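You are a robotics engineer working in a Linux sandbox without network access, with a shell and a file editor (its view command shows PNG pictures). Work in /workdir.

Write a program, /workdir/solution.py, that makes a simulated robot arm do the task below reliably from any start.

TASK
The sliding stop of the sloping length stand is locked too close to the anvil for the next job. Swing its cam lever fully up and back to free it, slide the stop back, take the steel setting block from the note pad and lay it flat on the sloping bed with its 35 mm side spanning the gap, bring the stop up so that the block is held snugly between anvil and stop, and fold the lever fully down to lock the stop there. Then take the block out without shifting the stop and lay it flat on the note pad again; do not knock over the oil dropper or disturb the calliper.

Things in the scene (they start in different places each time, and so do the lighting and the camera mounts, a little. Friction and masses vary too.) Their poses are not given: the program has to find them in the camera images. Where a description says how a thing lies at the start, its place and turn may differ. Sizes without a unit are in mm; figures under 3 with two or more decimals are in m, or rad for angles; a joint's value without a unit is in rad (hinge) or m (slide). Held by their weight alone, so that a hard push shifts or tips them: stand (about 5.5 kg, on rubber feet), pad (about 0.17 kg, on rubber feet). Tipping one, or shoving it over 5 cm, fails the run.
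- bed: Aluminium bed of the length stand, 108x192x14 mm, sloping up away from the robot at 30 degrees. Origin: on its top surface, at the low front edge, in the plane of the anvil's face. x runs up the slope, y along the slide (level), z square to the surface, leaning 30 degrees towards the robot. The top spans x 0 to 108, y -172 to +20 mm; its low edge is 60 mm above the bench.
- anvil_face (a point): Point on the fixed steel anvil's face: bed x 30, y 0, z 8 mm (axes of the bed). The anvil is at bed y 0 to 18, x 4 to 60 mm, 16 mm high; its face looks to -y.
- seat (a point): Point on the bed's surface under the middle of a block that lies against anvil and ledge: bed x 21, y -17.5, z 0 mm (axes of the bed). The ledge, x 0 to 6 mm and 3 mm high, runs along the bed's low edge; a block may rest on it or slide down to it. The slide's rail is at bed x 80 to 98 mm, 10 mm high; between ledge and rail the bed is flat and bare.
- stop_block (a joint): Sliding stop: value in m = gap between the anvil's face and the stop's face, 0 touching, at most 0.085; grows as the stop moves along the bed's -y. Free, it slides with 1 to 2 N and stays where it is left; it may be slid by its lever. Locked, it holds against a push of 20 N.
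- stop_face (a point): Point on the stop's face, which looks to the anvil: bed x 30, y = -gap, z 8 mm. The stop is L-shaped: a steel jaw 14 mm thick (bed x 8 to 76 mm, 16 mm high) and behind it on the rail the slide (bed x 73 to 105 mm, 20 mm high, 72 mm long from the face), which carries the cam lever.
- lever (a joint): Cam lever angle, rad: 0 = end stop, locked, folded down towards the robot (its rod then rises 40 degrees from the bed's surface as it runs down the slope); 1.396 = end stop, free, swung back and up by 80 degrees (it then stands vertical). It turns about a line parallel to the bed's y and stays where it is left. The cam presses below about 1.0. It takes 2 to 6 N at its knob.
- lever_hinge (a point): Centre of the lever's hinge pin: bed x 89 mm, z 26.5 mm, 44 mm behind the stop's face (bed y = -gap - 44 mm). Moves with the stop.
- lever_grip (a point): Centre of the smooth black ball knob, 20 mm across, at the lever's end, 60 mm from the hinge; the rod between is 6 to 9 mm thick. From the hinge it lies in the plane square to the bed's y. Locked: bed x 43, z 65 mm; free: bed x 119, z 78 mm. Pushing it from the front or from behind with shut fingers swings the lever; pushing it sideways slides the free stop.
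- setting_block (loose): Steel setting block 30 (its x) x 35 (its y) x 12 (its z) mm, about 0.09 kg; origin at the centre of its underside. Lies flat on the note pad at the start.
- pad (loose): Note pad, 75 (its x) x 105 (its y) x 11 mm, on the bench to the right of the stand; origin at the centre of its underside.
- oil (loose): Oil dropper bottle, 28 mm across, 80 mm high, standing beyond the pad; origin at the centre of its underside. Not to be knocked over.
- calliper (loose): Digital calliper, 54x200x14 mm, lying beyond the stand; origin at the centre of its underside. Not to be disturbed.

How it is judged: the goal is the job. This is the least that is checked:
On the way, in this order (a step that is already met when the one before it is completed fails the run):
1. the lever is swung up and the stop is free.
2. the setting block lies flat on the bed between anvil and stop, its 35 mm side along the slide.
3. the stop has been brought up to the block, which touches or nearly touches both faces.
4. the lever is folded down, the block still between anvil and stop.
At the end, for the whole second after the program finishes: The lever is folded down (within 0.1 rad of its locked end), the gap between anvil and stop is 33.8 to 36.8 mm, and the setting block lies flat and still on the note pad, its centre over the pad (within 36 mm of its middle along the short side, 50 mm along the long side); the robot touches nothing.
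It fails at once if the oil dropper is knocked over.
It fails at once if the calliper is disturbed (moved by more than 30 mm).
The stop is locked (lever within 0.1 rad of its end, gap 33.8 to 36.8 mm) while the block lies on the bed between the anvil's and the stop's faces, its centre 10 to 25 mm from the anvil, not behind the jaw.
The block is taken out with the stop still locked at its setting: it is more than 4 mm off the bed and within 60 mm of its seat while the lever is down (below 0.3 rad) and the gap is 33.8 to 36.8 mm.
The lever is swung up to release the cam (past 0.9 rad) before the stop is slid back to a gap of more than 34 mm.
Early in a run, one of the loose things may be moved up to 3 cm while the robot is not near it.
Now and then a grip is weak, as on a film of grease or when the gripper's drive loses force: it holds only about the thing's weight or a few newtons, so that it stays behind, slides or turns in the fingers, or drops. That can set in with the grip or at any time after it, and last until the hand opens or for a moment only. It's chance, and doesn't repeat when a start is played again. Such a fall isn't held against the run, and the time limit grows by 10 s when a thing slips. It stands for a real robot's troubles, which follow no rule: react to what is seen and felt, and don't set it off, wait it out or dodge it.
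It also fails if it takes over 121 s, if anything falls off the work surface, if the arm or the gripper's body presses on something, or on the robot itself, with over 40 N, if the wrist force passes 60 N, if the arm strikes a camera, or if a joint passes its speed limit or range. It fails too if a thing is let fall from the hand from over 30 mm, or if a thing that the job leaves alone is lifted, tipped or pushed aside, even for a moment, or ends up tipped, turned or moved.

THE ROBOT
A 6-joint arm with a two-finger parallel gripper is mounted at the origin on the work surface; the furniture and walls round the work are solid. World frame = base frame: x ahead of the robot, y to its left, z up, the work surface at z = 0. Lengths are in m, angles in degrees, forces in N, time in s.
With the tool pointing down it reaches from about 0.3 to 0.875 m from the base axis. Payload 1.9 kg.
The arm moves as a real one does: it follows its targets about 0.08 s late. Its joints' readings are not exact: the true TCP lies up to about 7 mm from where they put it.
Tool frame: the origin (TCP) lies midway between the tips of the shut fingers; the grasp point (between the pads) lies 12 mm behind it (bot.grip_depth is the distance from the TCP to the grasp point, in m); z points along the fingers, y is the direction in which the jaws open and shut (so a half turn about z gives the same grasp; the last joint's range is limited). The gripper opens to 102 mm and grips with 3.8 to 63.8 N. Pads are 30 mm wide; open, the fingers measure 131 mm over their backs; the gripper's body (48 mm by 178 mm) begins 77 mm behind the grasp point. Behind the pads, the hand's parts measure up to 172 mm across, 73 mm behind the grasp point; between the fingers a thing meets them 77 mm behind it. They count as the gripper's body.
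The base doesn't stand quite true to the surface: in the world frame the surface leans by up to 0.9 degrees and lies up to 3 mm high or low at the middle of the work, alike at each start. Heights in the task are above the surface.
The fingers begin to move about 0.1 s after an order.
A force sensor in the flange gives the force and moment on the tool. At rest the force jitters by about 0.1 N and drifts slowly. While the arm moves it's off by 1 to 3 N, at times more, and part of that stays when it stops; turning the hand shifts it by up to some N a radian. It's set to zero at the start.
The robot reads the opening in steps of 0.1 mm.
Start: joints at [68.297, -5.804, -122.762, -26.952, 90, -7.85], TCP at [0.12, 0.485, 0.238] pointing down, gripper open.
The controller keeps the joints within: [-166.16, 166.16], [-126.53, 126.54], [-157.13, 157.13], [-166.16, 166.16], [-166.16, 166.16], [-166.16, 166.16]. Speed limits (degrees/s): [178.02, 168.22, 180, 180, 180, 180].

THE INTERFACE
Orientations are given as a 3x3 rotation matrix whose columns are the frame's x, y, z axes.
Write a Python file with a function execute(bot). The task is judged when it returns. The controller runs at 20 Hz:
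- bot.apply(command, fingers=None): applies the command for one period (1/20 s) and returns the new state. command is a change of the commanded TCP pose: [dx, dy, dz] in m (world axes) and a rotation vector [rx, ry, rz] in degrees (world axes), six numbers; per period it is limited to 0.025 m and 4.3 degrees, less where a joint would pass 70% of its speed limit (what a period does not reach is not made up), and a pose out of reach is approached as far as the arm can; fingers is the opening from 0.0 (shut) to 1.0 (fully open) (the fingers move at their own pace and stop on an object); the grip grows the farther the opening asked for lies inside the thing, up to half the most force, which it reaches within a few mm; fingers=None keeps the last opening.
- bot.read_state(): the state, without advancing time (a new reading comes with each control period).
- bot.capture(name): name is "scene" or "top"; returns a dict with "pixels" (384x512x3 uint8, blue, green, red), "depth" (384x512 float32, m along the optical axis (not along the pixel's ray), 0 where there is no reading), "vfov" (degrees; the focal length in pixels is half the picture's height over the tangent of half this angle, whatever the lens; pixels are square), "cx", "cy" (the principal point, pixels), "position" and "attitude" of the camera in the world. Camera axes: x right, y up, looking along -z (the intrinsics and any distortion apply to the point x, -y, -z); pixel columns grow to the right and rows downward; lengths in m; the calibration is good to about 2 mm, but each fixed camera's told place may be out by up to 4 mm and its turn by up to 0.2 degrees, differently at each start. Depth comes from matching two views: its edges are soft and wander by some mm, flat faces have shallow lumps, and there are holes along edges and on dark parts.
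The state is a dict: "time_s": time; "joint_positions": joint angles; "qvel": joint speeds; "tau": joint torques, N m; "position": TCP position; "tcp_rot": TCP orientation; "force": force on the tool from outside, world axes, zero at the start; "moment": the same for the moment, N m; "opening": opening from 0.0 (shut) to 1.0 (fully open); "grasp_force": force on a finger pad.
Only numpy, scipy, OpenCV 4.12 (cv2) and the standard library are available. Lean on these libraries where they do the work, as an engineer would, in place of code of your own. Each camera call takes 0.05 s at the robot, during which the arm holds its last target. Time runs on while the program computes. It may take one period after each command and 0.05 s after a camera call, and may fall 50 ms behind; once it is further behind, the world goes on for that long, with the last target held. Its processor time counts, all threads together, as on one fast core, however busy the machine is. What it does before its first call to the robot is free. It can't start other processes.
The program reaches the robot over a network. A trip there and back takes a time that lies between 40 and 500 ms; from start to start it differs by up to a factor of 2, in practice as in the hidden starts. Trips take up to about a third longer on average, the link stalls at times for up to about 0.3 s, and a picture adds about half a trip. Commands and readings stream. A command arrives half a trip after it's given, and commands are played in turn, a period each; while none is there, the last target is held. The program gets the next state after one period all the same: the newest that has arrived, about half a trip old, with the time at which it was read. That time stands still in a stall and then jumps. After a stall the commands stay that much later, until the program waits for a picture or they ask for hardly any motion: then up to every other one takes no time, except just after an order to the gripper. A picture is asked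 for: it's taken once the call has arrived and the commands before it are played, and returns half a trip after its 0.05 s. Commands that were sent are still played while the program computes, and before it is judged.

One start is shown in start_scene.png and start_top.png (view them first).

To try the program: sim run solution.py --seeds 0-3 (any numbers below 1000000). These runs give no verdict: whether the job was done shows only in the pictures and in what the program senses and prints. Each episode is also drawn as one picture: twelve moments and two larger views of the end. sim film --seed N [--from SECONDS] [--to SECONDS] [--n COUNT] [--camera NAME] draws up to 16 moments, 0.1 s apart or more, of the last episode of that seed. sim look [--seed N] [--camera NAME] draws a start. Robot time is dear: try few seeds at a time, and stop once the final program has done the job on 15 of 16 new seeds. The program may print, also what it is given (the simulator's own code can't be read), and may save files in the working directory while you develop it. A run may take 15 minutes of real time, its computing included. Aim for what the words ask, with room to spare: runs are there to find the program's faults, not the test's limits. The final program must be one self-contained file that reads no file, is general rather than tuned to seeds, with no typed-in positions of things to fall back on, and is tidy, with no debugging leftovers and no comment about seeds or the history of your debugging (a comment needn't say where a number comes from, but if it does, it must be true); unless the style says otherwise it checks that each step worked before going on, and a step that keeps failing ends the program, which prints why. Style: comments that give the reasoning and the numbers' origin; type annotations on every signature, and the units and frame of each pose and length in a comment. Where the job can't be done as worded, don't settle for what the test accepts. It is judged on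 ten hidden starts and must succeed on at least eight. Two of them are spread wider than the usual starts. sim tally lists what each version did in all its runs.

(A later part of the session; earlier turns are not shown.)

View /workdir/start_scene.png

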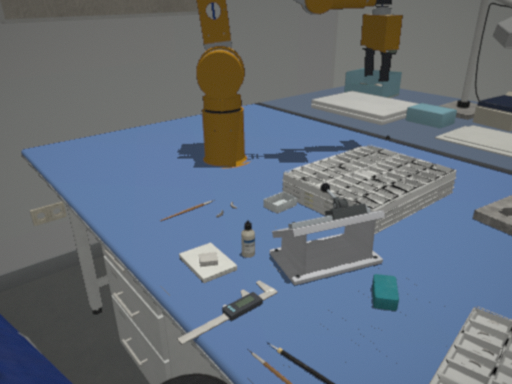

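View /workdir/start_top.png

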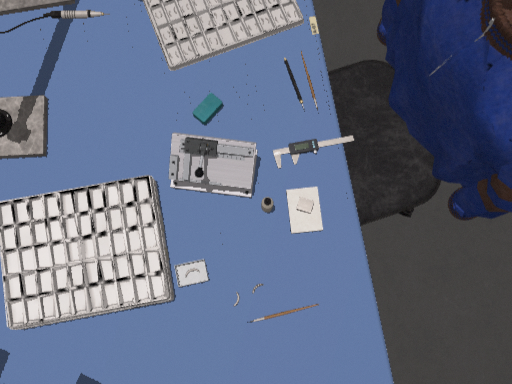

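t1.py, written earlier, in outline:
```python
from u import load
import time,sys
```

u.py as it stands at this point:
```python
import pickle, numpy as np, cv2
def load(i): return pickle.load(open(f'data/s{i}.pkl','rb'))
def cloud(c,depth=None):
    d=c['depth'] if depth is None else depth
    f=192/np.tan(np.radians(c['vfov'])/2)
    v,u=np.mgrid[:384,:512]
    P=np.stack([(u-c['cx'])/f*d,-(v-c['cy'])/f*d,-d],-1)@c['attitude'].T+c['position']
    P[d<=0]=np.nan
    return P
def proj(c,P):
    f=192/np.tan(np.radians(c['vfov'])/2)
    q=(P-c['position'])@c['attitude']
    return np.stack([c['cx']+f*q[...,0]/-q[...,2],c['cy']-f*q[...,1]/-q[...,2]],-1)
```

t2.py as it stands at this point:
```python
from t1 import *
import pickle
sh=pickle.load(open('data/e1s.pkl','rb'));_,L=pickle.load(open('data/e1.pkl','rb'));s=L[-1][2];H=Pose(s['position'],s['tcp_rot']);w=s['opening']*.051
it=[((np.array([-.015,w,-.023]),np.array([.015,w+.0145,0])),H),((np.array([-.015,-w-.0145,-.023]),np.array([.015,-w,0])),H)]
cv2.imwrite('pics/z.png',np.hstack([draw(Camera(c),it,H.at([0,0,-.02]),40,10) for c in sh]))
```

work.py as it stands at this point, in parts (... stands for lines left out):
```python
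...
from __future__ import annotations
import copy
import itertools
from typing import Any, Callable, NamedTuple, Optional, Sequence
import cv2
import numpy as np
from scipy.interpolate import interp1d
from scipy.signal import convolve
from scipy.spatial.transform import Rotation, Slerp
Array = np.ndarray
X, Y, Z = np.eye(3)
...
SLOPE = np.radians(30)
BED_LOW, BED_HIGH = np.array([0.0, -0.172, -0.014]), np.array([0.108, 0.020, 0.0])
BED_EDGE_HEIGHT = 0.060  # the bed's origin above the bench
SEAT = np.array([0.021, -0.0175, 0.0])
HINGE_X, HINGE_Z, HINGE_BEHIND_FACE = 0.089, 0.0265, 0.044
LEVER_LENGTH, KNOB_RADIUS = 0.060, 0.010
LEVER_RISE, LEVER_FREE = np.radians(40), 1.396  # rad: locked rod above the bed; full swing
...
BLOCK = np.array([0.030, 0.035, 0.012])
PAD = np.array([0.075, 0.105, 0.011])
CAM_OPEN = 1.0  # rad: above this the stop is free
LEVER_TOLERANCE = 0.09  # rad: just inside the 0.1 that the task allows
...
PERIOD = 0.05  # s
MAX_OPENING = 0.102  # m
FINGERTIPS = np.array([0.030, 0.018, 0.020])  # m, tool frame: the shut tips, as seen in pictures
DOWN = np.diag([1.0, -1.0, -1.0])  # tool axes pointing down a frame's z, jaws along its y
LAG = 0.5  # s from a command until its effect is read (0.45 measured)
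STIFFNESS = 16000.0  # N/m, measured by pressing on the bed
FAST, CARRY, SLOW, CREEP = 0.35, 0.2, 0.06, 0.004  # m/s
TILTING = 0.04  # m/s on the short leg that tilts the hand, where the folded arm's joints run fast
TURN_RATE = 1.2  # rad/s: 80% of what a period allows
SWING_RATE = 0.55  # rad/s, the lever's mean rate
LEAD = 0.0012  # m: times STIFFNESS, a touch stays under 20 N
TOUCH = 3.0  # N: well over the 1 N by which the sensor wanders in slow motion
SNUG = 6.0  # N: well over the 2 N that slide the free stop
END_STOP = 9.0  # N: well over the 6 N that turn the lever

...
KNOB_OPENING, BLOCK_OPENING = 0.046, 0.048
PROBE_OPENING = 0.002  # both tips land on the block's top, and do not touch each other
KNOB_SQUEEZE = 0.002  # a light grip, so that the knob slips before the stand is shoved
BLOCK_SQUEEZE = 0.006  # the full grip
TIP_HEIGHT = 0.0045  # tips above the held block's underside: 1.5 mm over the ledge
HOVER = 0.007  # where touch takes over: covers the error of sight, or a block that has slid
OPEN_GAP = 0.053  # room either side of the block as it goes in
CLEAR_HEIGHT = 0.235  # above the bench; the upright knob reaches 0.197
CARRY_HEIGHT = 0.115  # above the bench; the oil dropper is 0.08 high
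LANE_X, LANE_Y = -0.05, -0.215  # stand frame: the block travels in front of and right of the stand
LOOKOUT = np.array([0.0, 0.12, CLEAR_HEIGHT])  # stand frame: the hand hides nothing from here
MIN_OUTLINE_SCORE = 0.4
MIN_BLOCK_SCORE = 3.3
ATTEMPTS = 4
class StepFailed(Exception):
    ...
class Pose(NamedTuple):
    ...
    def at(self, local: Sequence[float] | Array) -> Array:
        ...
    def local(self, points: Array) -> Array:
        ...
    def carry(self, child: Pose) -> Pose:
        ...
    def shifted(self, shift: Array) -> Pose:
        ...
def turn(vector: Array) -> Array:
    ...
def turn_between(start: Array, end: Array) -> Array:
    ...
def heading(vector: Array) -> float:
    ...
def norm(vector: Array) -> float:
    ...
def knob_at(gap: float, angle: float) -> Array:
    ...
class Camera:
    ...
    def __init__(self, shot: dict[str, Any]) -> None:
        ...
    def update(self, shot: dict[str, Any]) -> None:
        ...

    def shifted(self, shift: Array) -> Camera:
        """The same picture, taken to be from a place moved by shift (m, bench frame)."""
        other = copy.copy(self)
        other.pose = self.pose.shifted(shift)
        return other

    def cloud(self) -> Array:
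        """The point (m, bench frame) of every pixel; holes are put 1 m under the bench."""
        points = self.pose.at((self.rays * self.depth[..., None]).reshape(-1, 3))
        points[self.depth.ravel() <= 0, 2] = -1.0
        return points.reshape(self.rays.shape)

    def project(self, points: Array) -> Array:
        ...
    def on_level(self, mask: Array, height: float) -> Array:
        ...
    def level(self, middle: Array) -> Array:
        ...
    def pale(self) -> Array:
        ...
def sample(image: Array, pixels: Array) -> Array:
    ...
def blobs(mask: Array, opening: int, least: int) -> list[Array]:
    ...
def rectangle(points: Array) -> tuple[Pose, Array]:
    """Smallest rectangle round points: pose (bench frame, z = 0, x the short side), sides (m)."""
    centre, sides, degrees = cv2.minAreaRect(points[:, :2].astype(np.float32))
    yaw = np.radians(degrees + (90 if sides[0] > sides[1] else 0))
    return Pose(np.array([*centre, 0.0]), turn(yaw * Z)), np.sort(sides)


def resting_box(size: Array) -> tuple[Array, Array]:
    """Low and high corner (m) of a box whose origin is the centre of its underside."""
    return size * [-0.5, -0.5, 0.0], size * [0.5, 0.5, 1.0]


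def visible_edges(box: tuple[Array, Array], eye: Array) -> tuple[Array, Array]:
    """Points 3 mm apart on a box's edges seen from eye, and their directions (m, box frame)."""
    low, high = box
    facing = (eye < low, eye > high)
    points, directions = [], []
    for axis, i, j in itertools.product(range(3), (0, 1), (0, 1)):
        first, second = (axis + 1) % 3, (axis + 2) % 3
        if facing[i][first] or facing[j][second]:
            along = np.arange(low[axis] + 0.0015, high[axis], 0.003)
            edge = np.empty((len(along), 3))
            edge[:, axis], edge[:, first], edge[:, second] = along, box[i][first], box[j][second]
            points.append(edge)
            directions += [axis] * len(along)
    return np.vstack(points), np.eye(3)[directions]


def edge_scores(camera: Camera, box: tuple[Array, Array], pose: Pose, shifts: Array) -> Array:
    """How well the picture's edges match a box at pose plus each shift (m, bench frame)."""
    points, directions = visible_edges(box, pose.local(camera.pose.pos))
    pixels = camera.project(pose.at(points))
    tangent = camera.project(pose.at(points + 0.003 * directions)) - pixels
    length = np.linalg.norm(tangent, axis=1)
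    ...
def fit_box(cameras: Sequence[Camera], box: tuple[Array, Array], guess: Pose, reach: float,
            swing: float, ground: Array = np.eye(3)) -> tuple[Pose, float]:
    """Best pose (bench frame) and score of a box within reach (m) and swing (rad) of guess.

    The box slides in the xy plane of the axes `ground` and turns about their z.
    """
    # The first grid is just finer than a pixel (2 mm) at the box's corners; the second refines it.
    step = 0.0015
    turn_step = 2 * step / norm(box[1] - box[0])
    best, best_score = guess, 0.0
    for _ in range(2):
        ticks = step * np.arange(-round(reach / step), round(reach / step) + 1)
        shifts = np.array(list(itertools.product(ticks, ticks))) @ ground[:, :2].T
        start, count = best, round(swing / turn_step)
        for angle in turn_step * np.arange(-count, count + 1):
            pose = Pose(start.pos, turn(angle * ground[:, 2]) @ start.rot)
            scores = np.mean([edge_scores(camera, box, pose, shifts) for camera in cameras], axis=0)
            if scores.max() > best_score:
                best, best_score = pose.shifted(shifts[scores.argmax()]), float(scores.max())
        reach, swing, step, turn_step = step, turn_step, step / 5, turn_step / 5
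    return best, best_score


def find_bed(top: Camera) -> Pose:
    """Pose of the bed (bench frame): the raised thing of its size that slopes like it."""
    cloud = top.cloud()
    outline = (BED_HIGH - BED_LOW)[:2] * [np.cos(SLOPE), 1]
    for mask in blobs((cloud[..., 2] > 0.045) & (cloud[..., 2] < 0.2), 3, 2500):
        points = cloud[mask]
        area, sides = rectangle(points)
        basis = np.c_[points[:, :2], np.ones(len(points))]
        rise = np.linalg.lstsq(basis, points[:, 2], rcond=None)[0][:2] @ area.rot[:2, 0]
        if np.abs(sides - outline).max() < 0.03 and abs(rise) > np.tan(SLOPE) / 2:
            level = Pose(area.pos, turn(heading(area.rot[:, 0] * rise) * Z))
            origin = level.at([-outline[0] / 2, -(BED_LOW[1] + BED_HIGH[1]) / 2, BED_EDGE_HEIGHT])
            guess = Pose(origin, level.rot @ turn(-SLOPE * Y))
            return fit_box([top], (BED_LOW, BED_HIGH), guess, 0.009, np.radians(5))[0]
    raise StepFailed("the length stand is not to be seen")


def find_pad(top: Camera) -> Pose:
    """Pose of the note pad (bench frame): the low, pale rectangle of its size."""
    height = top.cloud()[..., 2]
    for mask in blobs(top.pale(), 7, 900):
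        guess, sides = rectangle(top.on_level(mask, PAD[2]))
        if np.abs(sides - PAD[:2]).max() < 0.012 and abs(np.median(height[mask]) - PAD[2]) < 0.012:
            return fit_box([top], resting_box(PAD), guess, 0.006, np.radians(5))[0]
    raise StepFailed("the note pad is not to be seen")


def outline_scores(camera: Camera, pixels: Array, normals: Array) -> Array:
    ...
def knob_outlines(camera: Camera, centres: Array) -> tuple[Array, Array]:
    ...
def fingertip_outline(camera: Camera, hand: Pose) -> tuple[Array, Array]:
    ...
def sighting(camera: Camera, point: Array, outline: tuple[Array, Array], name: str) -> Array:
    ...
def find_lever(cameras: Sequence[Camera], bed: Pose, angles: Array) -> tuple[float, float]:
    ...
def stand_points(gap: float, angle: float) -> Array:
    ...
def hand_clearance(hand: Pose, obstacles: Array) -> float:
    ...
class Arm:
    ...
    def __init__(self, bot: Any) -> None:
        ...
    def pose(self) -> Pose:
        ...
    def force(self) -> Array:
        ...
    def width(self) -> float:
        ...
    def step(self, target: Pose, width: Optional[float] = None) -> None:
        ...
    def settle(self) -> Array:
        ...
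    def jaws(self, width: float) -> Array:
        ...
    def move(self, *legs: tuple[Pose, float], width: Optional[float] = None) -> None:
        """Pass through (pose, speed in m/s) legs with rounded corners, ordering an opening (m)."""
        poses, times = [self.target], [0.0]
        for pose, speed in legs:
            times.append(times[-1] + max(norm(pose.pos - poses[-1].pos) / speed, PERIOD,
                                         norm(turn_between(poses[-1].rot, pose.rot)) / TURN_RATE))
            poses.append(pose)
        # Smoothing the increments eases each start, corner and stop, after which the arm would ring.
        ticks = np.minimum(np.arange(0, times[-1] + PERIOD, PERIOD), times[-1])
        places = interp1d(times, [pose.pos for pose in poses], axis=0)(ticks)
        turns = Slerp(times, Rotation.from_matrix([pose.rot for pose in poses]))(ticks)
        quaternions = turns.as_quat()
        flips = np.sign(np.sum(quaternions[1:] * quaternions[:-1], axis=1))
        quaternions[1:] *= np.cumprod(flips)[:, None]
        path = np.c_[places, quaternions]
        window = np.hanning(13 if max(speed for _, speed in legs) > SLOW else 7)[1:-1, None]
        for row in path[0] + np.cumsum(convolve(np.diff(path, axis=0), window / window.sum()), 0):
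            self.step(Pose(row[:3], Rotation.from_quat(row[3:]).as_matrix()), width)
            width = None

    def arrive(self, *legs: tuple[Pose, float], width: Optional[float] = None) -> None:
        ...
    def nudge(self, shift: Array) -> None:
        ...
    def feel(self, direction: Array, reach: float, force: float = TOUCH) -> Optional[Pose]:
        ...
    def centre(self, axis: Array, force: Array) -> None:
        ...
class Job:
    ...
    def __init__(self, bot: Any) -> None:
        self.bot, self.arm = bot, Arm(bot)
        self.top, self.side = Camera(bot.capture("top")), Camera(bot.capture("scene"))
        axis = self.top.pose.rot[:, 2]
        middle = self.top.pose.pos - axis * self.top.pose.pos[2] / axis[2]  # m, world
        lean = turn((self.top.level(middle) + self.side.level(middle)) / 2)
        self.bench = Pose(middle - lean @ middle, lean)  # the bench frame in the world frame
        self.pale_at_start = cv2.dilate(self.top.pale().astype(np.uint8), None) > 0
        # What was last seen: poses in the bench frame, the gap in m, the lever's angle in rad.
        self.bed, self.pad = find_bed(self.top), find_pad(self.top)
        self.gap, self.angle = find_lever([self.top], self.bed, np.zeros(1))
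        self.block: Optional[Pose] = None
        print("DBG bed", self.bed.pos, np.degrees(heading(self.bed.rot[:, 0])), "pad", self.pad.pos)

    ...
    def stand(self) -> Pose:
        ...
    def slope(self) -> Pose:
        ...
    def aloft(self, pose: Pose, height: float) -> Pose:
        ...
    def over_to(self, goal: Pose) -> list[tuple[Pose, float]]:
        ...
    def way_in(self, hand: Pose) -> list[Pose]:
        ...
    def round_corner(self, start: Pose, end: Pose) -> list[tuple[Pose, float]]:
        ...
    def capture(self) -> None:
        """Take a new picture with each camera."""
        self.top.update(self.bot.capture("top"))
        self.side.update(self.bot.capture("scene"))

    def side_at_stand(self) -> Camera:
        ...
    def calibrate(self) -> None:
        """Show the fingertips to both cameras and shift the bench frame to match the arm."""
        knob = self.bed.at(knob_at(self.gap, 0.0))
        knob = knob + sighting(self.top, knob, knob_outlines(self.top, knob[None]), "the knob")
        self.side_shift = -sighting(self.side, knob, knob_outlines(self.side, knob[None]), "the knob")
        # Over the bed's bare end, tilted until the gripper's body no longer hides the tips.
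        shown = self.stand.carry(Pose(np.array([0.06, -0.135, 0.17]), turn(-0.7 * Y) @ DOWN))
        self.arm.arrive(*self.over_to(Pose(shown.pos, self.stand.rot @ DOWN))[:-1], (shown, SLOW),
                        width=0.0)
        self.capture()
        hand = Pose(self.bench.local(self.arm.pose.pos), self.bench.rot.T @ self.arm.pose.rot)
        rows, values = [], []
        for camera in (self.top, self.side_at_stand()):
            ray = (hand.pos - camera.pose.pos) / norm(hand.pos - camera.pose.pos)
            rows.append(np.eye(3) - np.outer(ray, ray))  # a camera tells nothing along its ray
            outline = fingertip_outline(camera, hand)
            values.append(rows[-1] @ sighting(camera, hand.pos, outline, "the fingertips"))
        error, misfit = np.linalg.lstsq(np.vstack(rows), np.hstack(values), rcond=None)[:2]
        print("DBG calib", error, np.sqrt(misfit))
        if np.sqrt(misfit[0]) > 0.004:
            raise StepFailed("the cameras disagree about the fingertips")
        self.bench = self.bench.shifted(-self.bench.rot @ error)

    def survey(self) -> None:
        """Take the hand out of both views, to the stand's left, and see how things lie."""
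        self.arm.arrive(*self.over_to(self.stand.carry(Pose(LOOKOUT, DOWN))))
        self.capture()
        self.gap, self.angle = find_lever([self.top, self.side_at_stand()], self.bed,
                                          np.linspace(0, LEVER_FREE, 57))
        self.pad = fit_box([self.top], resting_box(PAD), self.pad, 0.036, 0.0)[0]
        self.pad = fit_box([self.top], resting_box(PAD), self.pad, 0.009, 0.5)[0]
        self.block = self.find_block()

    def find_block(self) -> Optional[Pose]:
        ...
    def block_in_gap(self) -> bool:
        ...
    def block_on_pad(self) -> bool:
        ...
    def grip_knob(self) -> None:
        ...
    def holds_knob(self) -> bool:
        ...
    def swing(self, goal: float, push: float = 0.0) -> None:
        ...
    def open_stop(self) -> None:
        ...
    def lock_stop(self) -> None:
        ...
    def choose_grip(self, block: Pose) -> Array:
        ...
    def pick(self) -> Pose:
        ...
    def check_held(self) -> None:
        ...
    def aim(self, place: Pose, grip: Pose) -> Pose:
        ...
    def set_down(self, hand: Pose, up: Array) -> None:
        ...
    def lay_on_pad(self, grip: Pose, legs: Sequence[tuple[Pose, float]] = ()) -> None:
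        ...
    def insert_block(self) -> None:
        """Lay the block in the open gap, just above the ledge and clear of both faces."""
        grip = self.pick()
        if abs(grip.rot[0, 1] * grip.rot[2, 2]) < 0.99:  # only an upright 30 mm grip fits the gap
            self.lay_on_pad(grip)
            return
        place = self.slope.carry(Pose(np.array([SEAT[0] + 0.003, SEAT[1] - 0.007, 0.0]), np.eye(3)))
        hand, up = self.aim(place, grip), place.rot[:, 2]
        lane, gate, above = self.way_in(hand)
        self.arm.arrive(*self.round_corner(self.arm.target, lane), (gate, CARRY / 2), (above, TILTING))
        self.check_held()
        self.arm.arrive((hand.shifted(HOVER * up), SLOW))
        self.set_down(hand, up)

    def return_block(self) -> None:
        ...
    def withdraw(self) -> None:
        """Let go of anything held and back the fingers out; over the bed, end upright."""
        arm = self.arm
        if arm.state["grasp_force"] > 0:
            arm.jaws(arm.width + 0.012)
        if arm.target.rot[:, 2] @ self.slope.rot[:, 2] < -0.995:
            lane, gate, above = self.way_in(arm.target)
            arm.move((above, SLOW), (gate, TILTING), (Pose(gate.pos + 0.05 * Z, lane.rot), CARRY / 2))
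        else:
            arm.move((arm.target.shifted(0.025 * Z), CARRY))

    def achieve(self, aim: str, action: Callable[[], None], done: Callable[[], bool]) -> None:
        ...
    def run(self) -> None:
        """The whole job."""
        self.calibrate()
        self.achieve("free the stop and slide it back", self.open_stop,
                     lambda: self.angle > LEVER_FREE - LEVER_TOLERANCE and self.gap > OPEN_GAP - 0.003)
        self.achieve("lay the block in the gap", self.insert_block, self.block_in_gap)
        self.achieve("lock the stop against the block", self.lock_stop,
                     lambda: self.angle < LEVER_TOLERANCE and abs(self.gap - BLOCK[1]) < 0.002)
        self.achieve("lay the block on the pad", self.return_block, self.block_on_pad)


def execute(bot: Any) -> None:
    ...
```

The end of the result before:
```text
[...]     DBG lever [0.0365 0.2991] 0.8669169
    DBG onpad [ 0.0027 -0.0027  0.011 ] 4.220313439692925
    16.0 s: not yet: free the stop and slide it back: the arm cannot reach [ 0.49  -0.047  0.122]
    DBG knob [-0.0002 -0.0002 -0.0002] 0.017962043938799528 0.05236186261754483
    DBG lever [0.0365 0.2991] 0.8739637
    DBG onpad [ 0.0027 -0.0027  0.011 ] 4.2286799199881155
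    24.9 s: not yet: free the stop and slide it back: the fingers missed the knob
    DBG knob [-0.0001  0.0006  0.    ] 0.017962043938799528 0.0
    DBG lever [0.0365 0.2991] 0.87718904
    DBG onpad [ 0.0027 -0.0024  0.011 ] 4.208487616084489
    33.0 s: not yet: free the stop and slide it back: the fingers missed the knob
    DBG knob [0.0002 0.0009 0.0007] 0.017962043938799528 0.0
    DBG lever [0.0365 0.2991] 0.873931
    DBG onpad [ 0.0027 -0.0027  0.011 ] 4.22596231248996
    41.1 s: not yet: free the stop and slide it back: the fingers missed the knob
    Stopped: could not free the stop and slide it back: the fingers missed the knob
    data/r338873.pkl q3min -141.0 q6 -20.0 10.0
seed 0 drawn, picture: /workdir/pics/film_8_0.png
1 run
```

```bash
cd /workdir; cat > lg.py <<'E'
import pickle,numpy as np,sys
L,S=pickle.load(open(sys.argv[1],'rb'));a,b,k=float(sys.argv[2]),float(sys.argv[3]),int(sys.argv[4])
np.set_printoptions(precision=1,suppress=True,floatmode='fixed',linewidth=200)
for i,(c,f,s) in enumerate(L):
    if a<s['time_s']<b and (i%k==0 or f is not None): print('%.2f'%s['time_s'],c[:3]*1e3,'%.1f'%np.linalg.norm(c[3:]),s['position']*1e3,s['force'],'%.1f %.1f'%(s['opening']*102,s['grasp_force']),int(abs(s['qvel']).max()),'' if f is None else 'F%.1f'%(f*102))
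E
python3 lg.py data/r338873.pkl 6.5 11 2
cat > t3.py <<'E'
from t1 import draw
exec(open('work.py').read())
import pickle
L,S=pickle.load(open('data/r338873.pkl','rb'))
top=Camera(S[0][2]);sc=Camera(S[1][2]);ax=top.pose.rot[:,2];mid=top.pose.pos-ax*top.pose.pos[2]/ax[2];top.level(mid);sc.level(mid);bed=find_bed(top)
k=knob_at(.0195,0);it=[((BED_LOW,BED_HIGH),bed),((k-.01,k+.01),bed)];cols=[]
for j in (0,2,4):
    top.update(S[j][2]);sc.update(S[j+1][2]);cols.append(np.vstack([draw(c,it,bed.at([.06,-.08,.03]),60,5) for c in(top,sc)]))
cv2.imwrite('pics/z.png',np.hstack(cols))
from u import load
for i in range(6):
    d=load(i);top=Camera(d['top'][0]);ax=top.pose.rot[:,2];mid=top.pose.pos-ax*top.pose.pos[2]/ax[2];top.level(mid);bed=find_bed(top)
    g,_=find_lever([top],bed,np.zeros(1));k=bed.at(knob_at(g,0));print(sighting(top,k,knob_outlines(top,k[None]),''))
E
python3 t3.py
```

View /workdir/pics/z.png

```text
7.47 [0.0 0.0 0.2] 0.0 [ 548.8 -119.1  169.1] [ 3.6 -5.3  3.3] 0.4 0.0 0 F46.0
7.52 [0.0 0.0 0.9] 0.0 [ 548.9 -119.1  169.1] [ 3.6 -5.1  3.3] 0.4 0.0 0 
7.62 [0.0 0.1 4.5] 0.0 [ 548.9 -119.1  169.1] [ 3.6 -4.9  3.5] 0.4 0.0 0 
7.72 [-0.4  0.7  8.5] 0.3 [ 548.8 -119.2  169.1] [ 3.9 -4.8  3.2] 0.4 0.0 0 
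7.81 [-1.5  2.4  9.2] 1.2 [ 548.8 -119.3  169.2] [ 3.9 -4.9  2.9] 1.6 0.0 2 
7.92 [-3.1  4.4  5.7] 2.3 [ 549.0 -119.4  170.7] [ 3.9 -4.2  3.1] 25.8 0.0 10 
8.03 [-4.4  5.9  1.6] 3.1 [ 548.3 -119.1  176.7] [ 3.4 -4.8  1.7] 43.8 0.0 35 
8.11 [-5.0  6.3  0.1] 3.4 [ 548.1 -119.2  189.8] [ 3.3 -5.3  4.8] 45.6 0.0 43 
8.18 [-5.1  6.0 -0.1] 3.4 [ 546.4 -117.8  198.9] [ 3.6 -5.5  2.2] 45.9 0.0 86 
8.32 [-4.6  5.2 -1.3] 3.0 [ 540.0 -109.3  220.2] [ 3.8 -6.1  3.5] 46.1 0.0 123 
8.40 [-3.3  3.5 -4.0] 2.1 [ 534.7 -100.7  230.4] [ 3.5 -5.4  4.3] 46.1 0.0 125 
8.51 [-1.6  1.6 -7.2] 1.0 [526.2 -88.3 233.0] [ 4.2 -3.9  2.3] 46.1 0.0 126 
8.62 [-0.4  0.3 -9.1] 0.2 [516.1 -75.8 231.7] [ 4.5 -6.8  1.1] 46.1 0.0 124 
8.72 [-0.1 -0.1 -8.6] 0.0 [506.9 -63.8 231.5] [ 5.3 -5.1  2.2] 46.1 0.0 91 
8.82 [-0.1 -0.1 -6.5] 0.0 [501.0 -55.8 226.5] [ 4.7 -4.6  0.4] 46.1 0.0 40 
8.90 [-0.0 -0.0 -4.4] 0.0 [498.0 -52.4 217.2] [ 4.6 -5.9  0.9] 46.1 0.0 16 
9.01 [-0.0 -0.0 -3.2] 0.0 [495.1 -50.8 196.3] [ 4.0 -5.4  0.9] 46.1 0.0 29 
9.11 [-0.0 -0.0 -3.0] 0.0 [493.2 -50.6 175.7] [ 3.9 -5.7 -0.5] 46.1 0.0 33 
9.22 [-0.0 -0.0 -2.9] 0.0 [492.1 -50.3 158.2] [ 3.7 -5.8 -0.9] 46.1 0.0 25 
9.32 [-0.0 -0.0 -2.3] 0.0 [492.0 -50.4 147.2] [ 4.7 -4.8 -0.2] 46.1 0.0 17 
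9.41 [-0.0 -0.0 -1.3] 0.0 [492.4 -50.6 142.0] [ 3.6 -5.4  0.3] 46.1 0.0 14 
9.45 [-0.0 -0.0 -0.5] 0.0 [492.7 -50.7 140.0] [ 4.1 -5.2  0.4] 46.1 0.0 14 
9.62 [-0.0 -0.0 -0.1] 0.0 [493.2 -51.0 131.1] [ 5.1 -5.5  0.4] 46.1 0.0 12 
9.72 [0.0 0.0 0.0] 0.0 [492.8 -51.0 125.5] [ 4.1 -5.6 -0.5] 46.1 0.0 9 
9.81 [0.0 0.0 0.0] 0.0 [492.6 -51.0 122.0] [ 4.6 -5.7  0.4] 46.1 0.0 5 
9.85 [0.0 0.0 0.0] 0.0 [492.6 -51.0 121.1] [ 4.9 -5.1  0.7] 46.1 0.0 3 
9.97 [0.0 0.0 0.0] 0.0 [492.9 -51.1 120.6] [ 4.0 -5.8  0.6] 46.1 0.0 0 
10.10 [0.0 0.0 0.0] 0.0 [493.0 -51.1 120.7] [ 4.0 -5.7  0.8] 46.1 0.0 0 
10.21 [0.0 0.0 0.0] 0.0 [493.0 -51.1 120.7] [ 4.1 -5.6  0.6] 46.1 0.0 0 
10.26 [-0.2  0.2  0.0] 0.1 [493.0 -51.1 120.7] [ 3.9 -5.6  0.8] 46.1 0.0 0 F46.0
10.31 [-0.6  0.7  0.1] 0.4 [493.0 -51.1 120.7] [ 4.0 -5.8  0.5] 46.1 0.0 0 
10.40 [-1.0  1.2  0.2] 0.6 [493.0 -51.1 120.7] [ 4.0 -5.6  0.7] 46.1 0.0 0 
10.53 [-0.1  0.1  0.0] 0.1 [493.0 -51.1 120.7] [ 4.1 -5.6  0.6] 46.1 0.0 0 
10.62 [0.0 0.0 0.0] 0.0 [492.9 -51.1 120.7] [ 4.6 -5.7  1.5] 46.1 0.0 2 
10.71 [0.0 0.0 0.0] 0.0 [490.8 -50.7 119.4] [ 4.1 -5.8  0.5] 46.1 0.0 19 
10.82 [0.0 0.0 0.0] 0.0 [489.4 -49.4 120.8] [  6.4 -12.6  -3.8] 46.1 3.4 12 
10.92 [0.0 0.0 0.0] 0.0 [489.4 -49.1 121.9] [  6.6 -13.7  -4.0] 46.1 4.3 1 
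DBG lever [0.0195 0.    ] 0.70594215
DBG sight  [-0.3 -2.3] 1.7810308
[0.00471412 0.00064562 0.00087382]
DBG lever [0.019 0.   ] 1.5777092
DBG sight  [-0.1  0.1] 1.5795659
[-2.02515913e-04  2.12865030e-04 -3.43683378e-05]
DBG lever [0.0145 0.    ] 1.0509135
DBG sight  [ 0.6 -1.8] 1.7518291
[ 0.00372813 -0.00138622  0.00066837]
DBG lever [0.0215 0.    ] 1.1492648
DBG sight  [ 0.1 -1.7] 1.4551216
[ 0.00353554 -0.00026046  0.0005915 ]
DBG lever [0.024 0.   ] 0.7558301
DBG sight  [ 0.5 -2.1] 1.631765
[ 0.00425381 -0.00116868  0.00082093]
DBG lever [0.01 0.  ] 0.99260044
DBG sight  [ 0.6 -1.9] 1.6023036
[ 0.00397433 -0.00136166  0.00076231]
```

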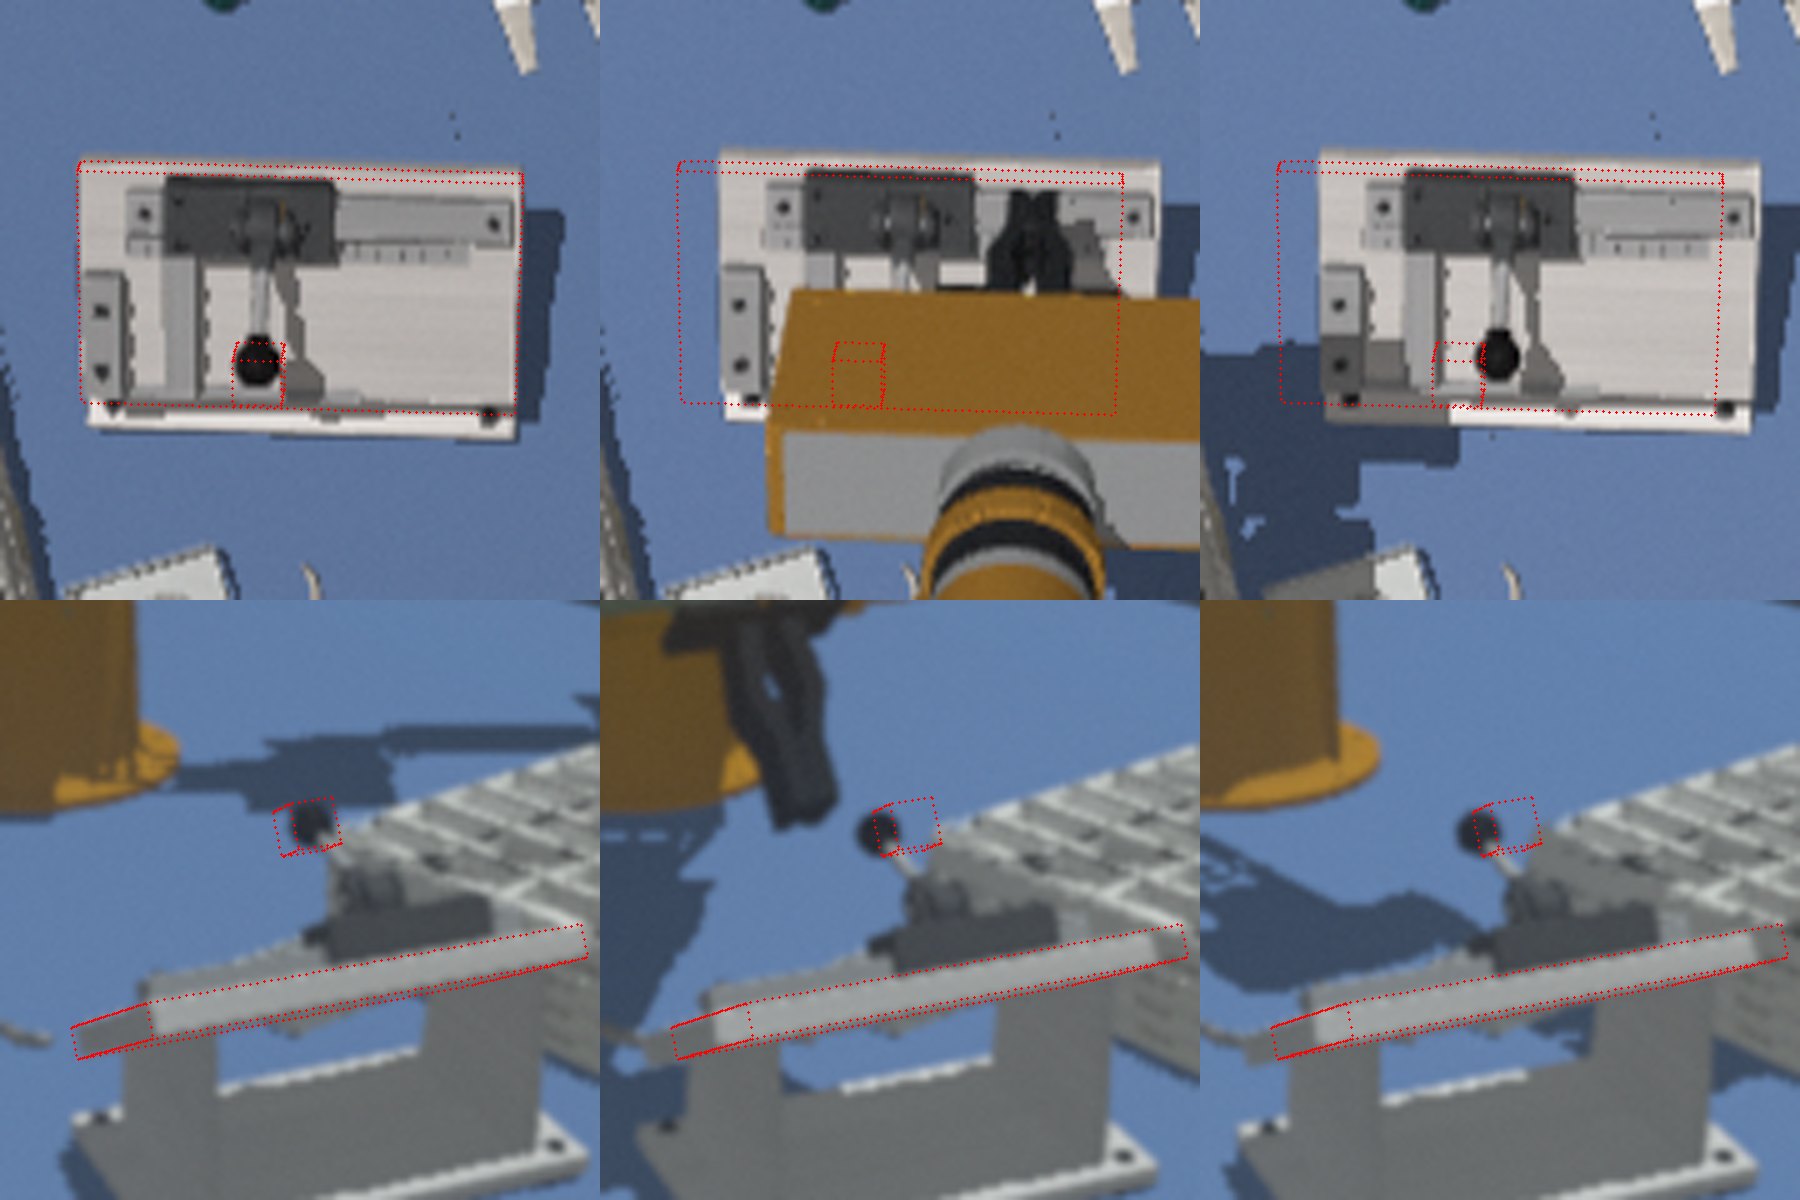

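```bash
cd /workdir; cat > ed.py <<'E'
def edit(*pairs,f='work.py'):
    s=open(f).read()
    for a,b in pairs:
        assert a in s,a
        s=s.replace(a,b)
    open(f,'w').write(s)
E
python3 - <<'E'
from ed import edit
edit(
('''def resting_box(size: Array) -> tuple[Array, Array]:
    """Low and high corner (m) of a box whose origin is the centre of its underside."""
    return size * [-0.5, -0.5, 0.0], size * [0.5, 0.5, 1.0]
''','''class Box(NamedTuple):
    """A box to look for: its corners (m, own frame), and whether only its silhouette shows."""

    low: Array
    high: Array
    silhouette: bool = False


def resting_box(size: Array) -> Box:
    """A box of a size (m) whose origin is the centre of its underside."""
    return Box(size * [-0.5, -0.5, 0.0], size * [0.5, 0.5, 1.0])
'''),
("box: tuple[Array, Array]","box: Box"),
("low, high = box\n","low, high, silhouette = box\n"),
("        if facing[i][first] or facing[j][second]:\n","        faces = int(facing[i][first]) + int(facing[j][second])\n        if faces == 1 or (faces == 2 and not silhouette):\n"),
("norm(box[1] - box[0])","norm(box.high - box.low)"),
('''            return fit_box([top], (BED_LOW, BED_HIGH), guess, 0.009, np.radians(5))[0]
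''','''            return refit_bed(top, guess)
'''),
('''def find_bed(''','''def refit(camera: Camera, box: Box, last: Pose) -> Pose:
    """Pose (bench frame) of a box that may have been moved 3 cm from its last one."""
    return fit_box([camera], box, fit_box([camera], box, last, 0.036, 0.0)[0], 0.009, 0.25)[0]


def refit_bed(top: Camera, last: Pose) -> Pose:
    """Pose of the bed (bench frame) from the outline of its far part against the blue bench.

    Its near edge is left out: there the ledge, the base plate and shadows lie close together.
    """
    return refit(top.by_hue(), Box(BED_LOW + 0.03 * X, BED_HIGH, silhouette=True), last)


def find_bed('''),
('''            return fit_box([top], resting_box(PAD), guess, 0.006, np.radians(5))[0]''','''            return refit(top, resting_box(PAD), guess)'''),
('''    def cloud(self)''','''    def by_hue(self) -> Camera:
        """The same view showing only how far from blue things are, in which shadows vanish."""
        other = copy.copy(self)
        redness = np.clip(self.pixels[..., 2] / (self.pixels[..., 0] + 1), 0.6, 0.95)
        other.update({"pixels": cv2.merge([255 * redness] * 3), "depth": self.depth})
        return other

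    def cloud(self)'''),
('''        self.gap, self.angle = find_lever([self.top], self.bed, np.zeros(1))
''','''        self.gap, self.angle = 0.0, 0.0
        self.side_shift = np.zeros(3)  # m, bench frame: see side_at_stand
'''),
('''        knob = self.bed.at(knob_at(self.gap, 0.0))
''','''        knob = self.bed.at(knob_at(*find_lever([self.top], self.bed, np.zeros(1))))
'''),
('''        self.capture()
        self.gap, self.angle''','''        self.capture()
        self.follow_stand()
        self.gap, self.angle'''),
('''    def survey(self)''','''    def follow_stand(self) -> None:
        """Take up the stand's new pose if the top picture shows that it has been moved."""
        bed = refit_bed(self.top, self.bed)
        corners = np.array([BED_LOW, BED_HIGH])
        print("DBG stand moved", np.abs(bed.at(corners) - self.bed.at(corners)).max().round(4))
        if np.abs(bed.at(corners) - self.bed.at(corners)).max() > 0.002:
            self.bed = bed

    def survey(self)'''),
('''        self.pad = fit_box([self.top], resting_box(PAD), self.pad, 0.036, 0.0)[0]
        self.pad = fit_box([self.top], resting_box(PAD), self.pad, 0.009, 0.5)[0]
''','''        self.pad = refit(self.top, resting_box(PAD), self.pad)
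'''),
("TILTING = 0.04  # m/s on the short leg that tilts the hand, where the folded arm's joints run fast\n","TILT_RATE = 0.5  # rad/s: tilting the hand turns the folded arm's wrist up to three times as fast\n"),
("TILTING","SLOW"),
('''            times.append(times[-1] + max(norm(pose.pos - poses[-1].pos) / speed, PERIOD,
                                         norm(turn_between(poses[-1].rot, pose.rot)) / TURN_RATE))
''','''            spin = turn_between(poses[-1].rot, pose.rot)
            times.append(times[-1] + max(norm(pose.pos - poses[-1].pos) / speed, PERIOD,
                                         norm(spin) / TURN_RATE, norm(spin[:2]) / TILT_RATE))
'''),
('''            return
        place = self''','''            return
        self.top.update(self.bot.capture("top"))
        self.follow_stand()
        place = self'''),
('''        self.calibrate()
''','''        self.achieve("tie the cameras to the arm", self.calibrate, lambda: True)
'''),
('''        else:
            arm.move((arm.target.shifted(0.025 * Z), CARRY))
''','''        elif self.bench.local(arm.target.pos)[2] < CLEAR_HEIGHT - 0.025 and arm.width > 0.001:
            arm.move((arm.target.shifted(0.025 * Z), CARRY))
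'''),
)
E
python3 t3.py | grep -v DBG
cat > kin.py <<'E'
exec(open('work.py').read())
def ik(p,T):
    w=p-0.24*T[:,2];q1=heading(w)-np.arcsin(.0684/np.hypot(*w[:2]))
    n=np.array([-np.sin(q1),np.cos(q1),0]);r=np.array([np.cos(q1),np.sin(q1),0])
    a5=np.cross(T[:,2],n);a5/=norm(a5);j=w-.2112*a5;u,v=j@r,j[2]-.287;d=np.hypot(u,v)
    q3=-np.arccos((d*d-.3561**2-.3591**2)/(2*.3561*.3591));q2=np.arctan2(u,v)-np.arccos((d*d+.3561**2-.3591**2)/(2*d*.3561))
    return np.degrees([q1,q2,q3,np.arctan2(a5@r,a5[2])-q2+q3,np.arccos(-T[:,2]@n),np.arctan2(-T[:,1]@a5,T[:,0]@a5)])
class Fake:
    grip_depth=.0115
    def __init__(s): s.p=np.array([.1195,.485,.2377]);s.T=turn(1.329*Z)@DOWN;s.t=0;s.Q=[];s.o=1
    def read_state(s): return dict(time_s=s.t,position=s.p,tcp_rot=s.T,force=np.zeros(3),opening=s.o,grasp_force=0)
    def apply(s,c,f):
        s.p=s.p+c[:3];s.T=turn(np.radians(c[3:]))@s.T;s.t+=.05;s.Q.append(ik(s.p,s.T))
        assert norm(c[3:])<4.3 and norm(c[:3])<.025
        if f is not None: s.o=max(f,.03/.102) if f else 0
        return s.read_state()
def feel(s,d,r,force=0):
    if r<.003:return None
    s.nudge(d*HOVER);return s.pose
Arm.feel=feel
import builtins
print=lambda *a:None
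for x,y,yaw in [(.49,.015,-1),(.46,-.04,-15),(.44,-.04,5),(.43,0,-20),(.42,0,0),(.58,.05,-25)]:
    j=Job.__new__(Job);b=j.bot=Fake();j.arm=Arm(b);j.bench=Pose(np.zeros(3),np.eye(3));j.bed=Pose(np.array([x,y,.06]),turn(np.radians(yaw)*Z)@turn(-SLOPE*Y));j.pad=Pose(np.array([.44,-.32,0]),np.eye(3))
    j.follow_stand=lambda:0;j.top=type('T',(),{'update':lambda *a:0})();b.capture=lambda n:0
    j.choose_grip=lambda bl:turn(np.pi/2*Z)@DOWN
    out=[]
    def look():
        j.withdraw();j.arm.arrive(*j.over_to(j.stand.carry(Pose(LOOKOUT,DOWN))));Q=np.array(b.Q);b.Q=[];V=abs(np.diff(Q,axis=0))*20
        out.append('v%d@%.1f q3 %d q4 %d q6 %d|'%(V.max(),V.max(1).argmax()/20,Q[:,2].min(),Q[:,3].min(),abs(Q[:,5]).max()))
    shown = j.stand.carry(Pose(np.array([0.06, -0.135, 0.17]), turn(-0.7 * Y) @ DOWN))
    j.arm.arrive(*j.over_to(Pose(shown.pos, j.stand.rot @ DOWN))[:-1], (shown, SLOW),width=0.0);look()
    j.block=Pose(j.pad.at(PAD[2]*Z),turn(-.8*Z));j.insert_block();look()
    j.block=Pose(j.bed.at(SEAT),j.bed.rot);j.return_block();look()
    builtins.print(x,*out,round(b.t))
E
python3 kin.py
```

```text
[1.02594259e-03 4.33383660e-06 1.90226048e-04]
[ 0.00061552 -0.00022032  0.00010026]
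[ 0.00145843 -0.00025586  0.00026132]
[ 0.00103835 -0.00022564  0.00017264]
[ 6.12682404e-04 -1.85655887e-05  1.16595753e-04]
[ 0.00125905 -0.00023839  0.00024161]
0.49 v75@3.7 q3 -141 q4 -121 q6 20| v86@14.1 q3 -146 q4 -128 q6 99| v101@2.0 q3 -147 q4 -129 q6 82| 41
0.46 v86@3.8 q3 -148 q4 -129 q6 15| v94@13.8 q3 -151 q4 -135 q6 94| v110@2.0 q3 -151 q4 -136 q6 89| 41
0.44 v72@3.8 q3 -145 q4 -115 q6 34| v90@13.2 q3 -153 q4 -133 q6 115| v109@2.0 q3 -154 q4 -135 q6 67| 40
0.43 v108@5.2 q3 -157 q4 -142 q6 25| v104@14.2 q3 -156 q4 -143 q6 93| v122@2.0 q3 -156 q4 -143 q6 100| 42
0.42 v87@3.6 q3 -152 q4 -126 q6 27| v106@13.8 q3 -157 q4 -144 q6 105| v124@2.0 q3 -158 q4 -145 q6 77| 41
0.58 v72@3.6 q3 -135 q4 -120 q6 33| v83@1.5 q3 -137 q4 -110 q6 87| v82@1.9 q3 -137 q4 -110 q6 113| 42
```

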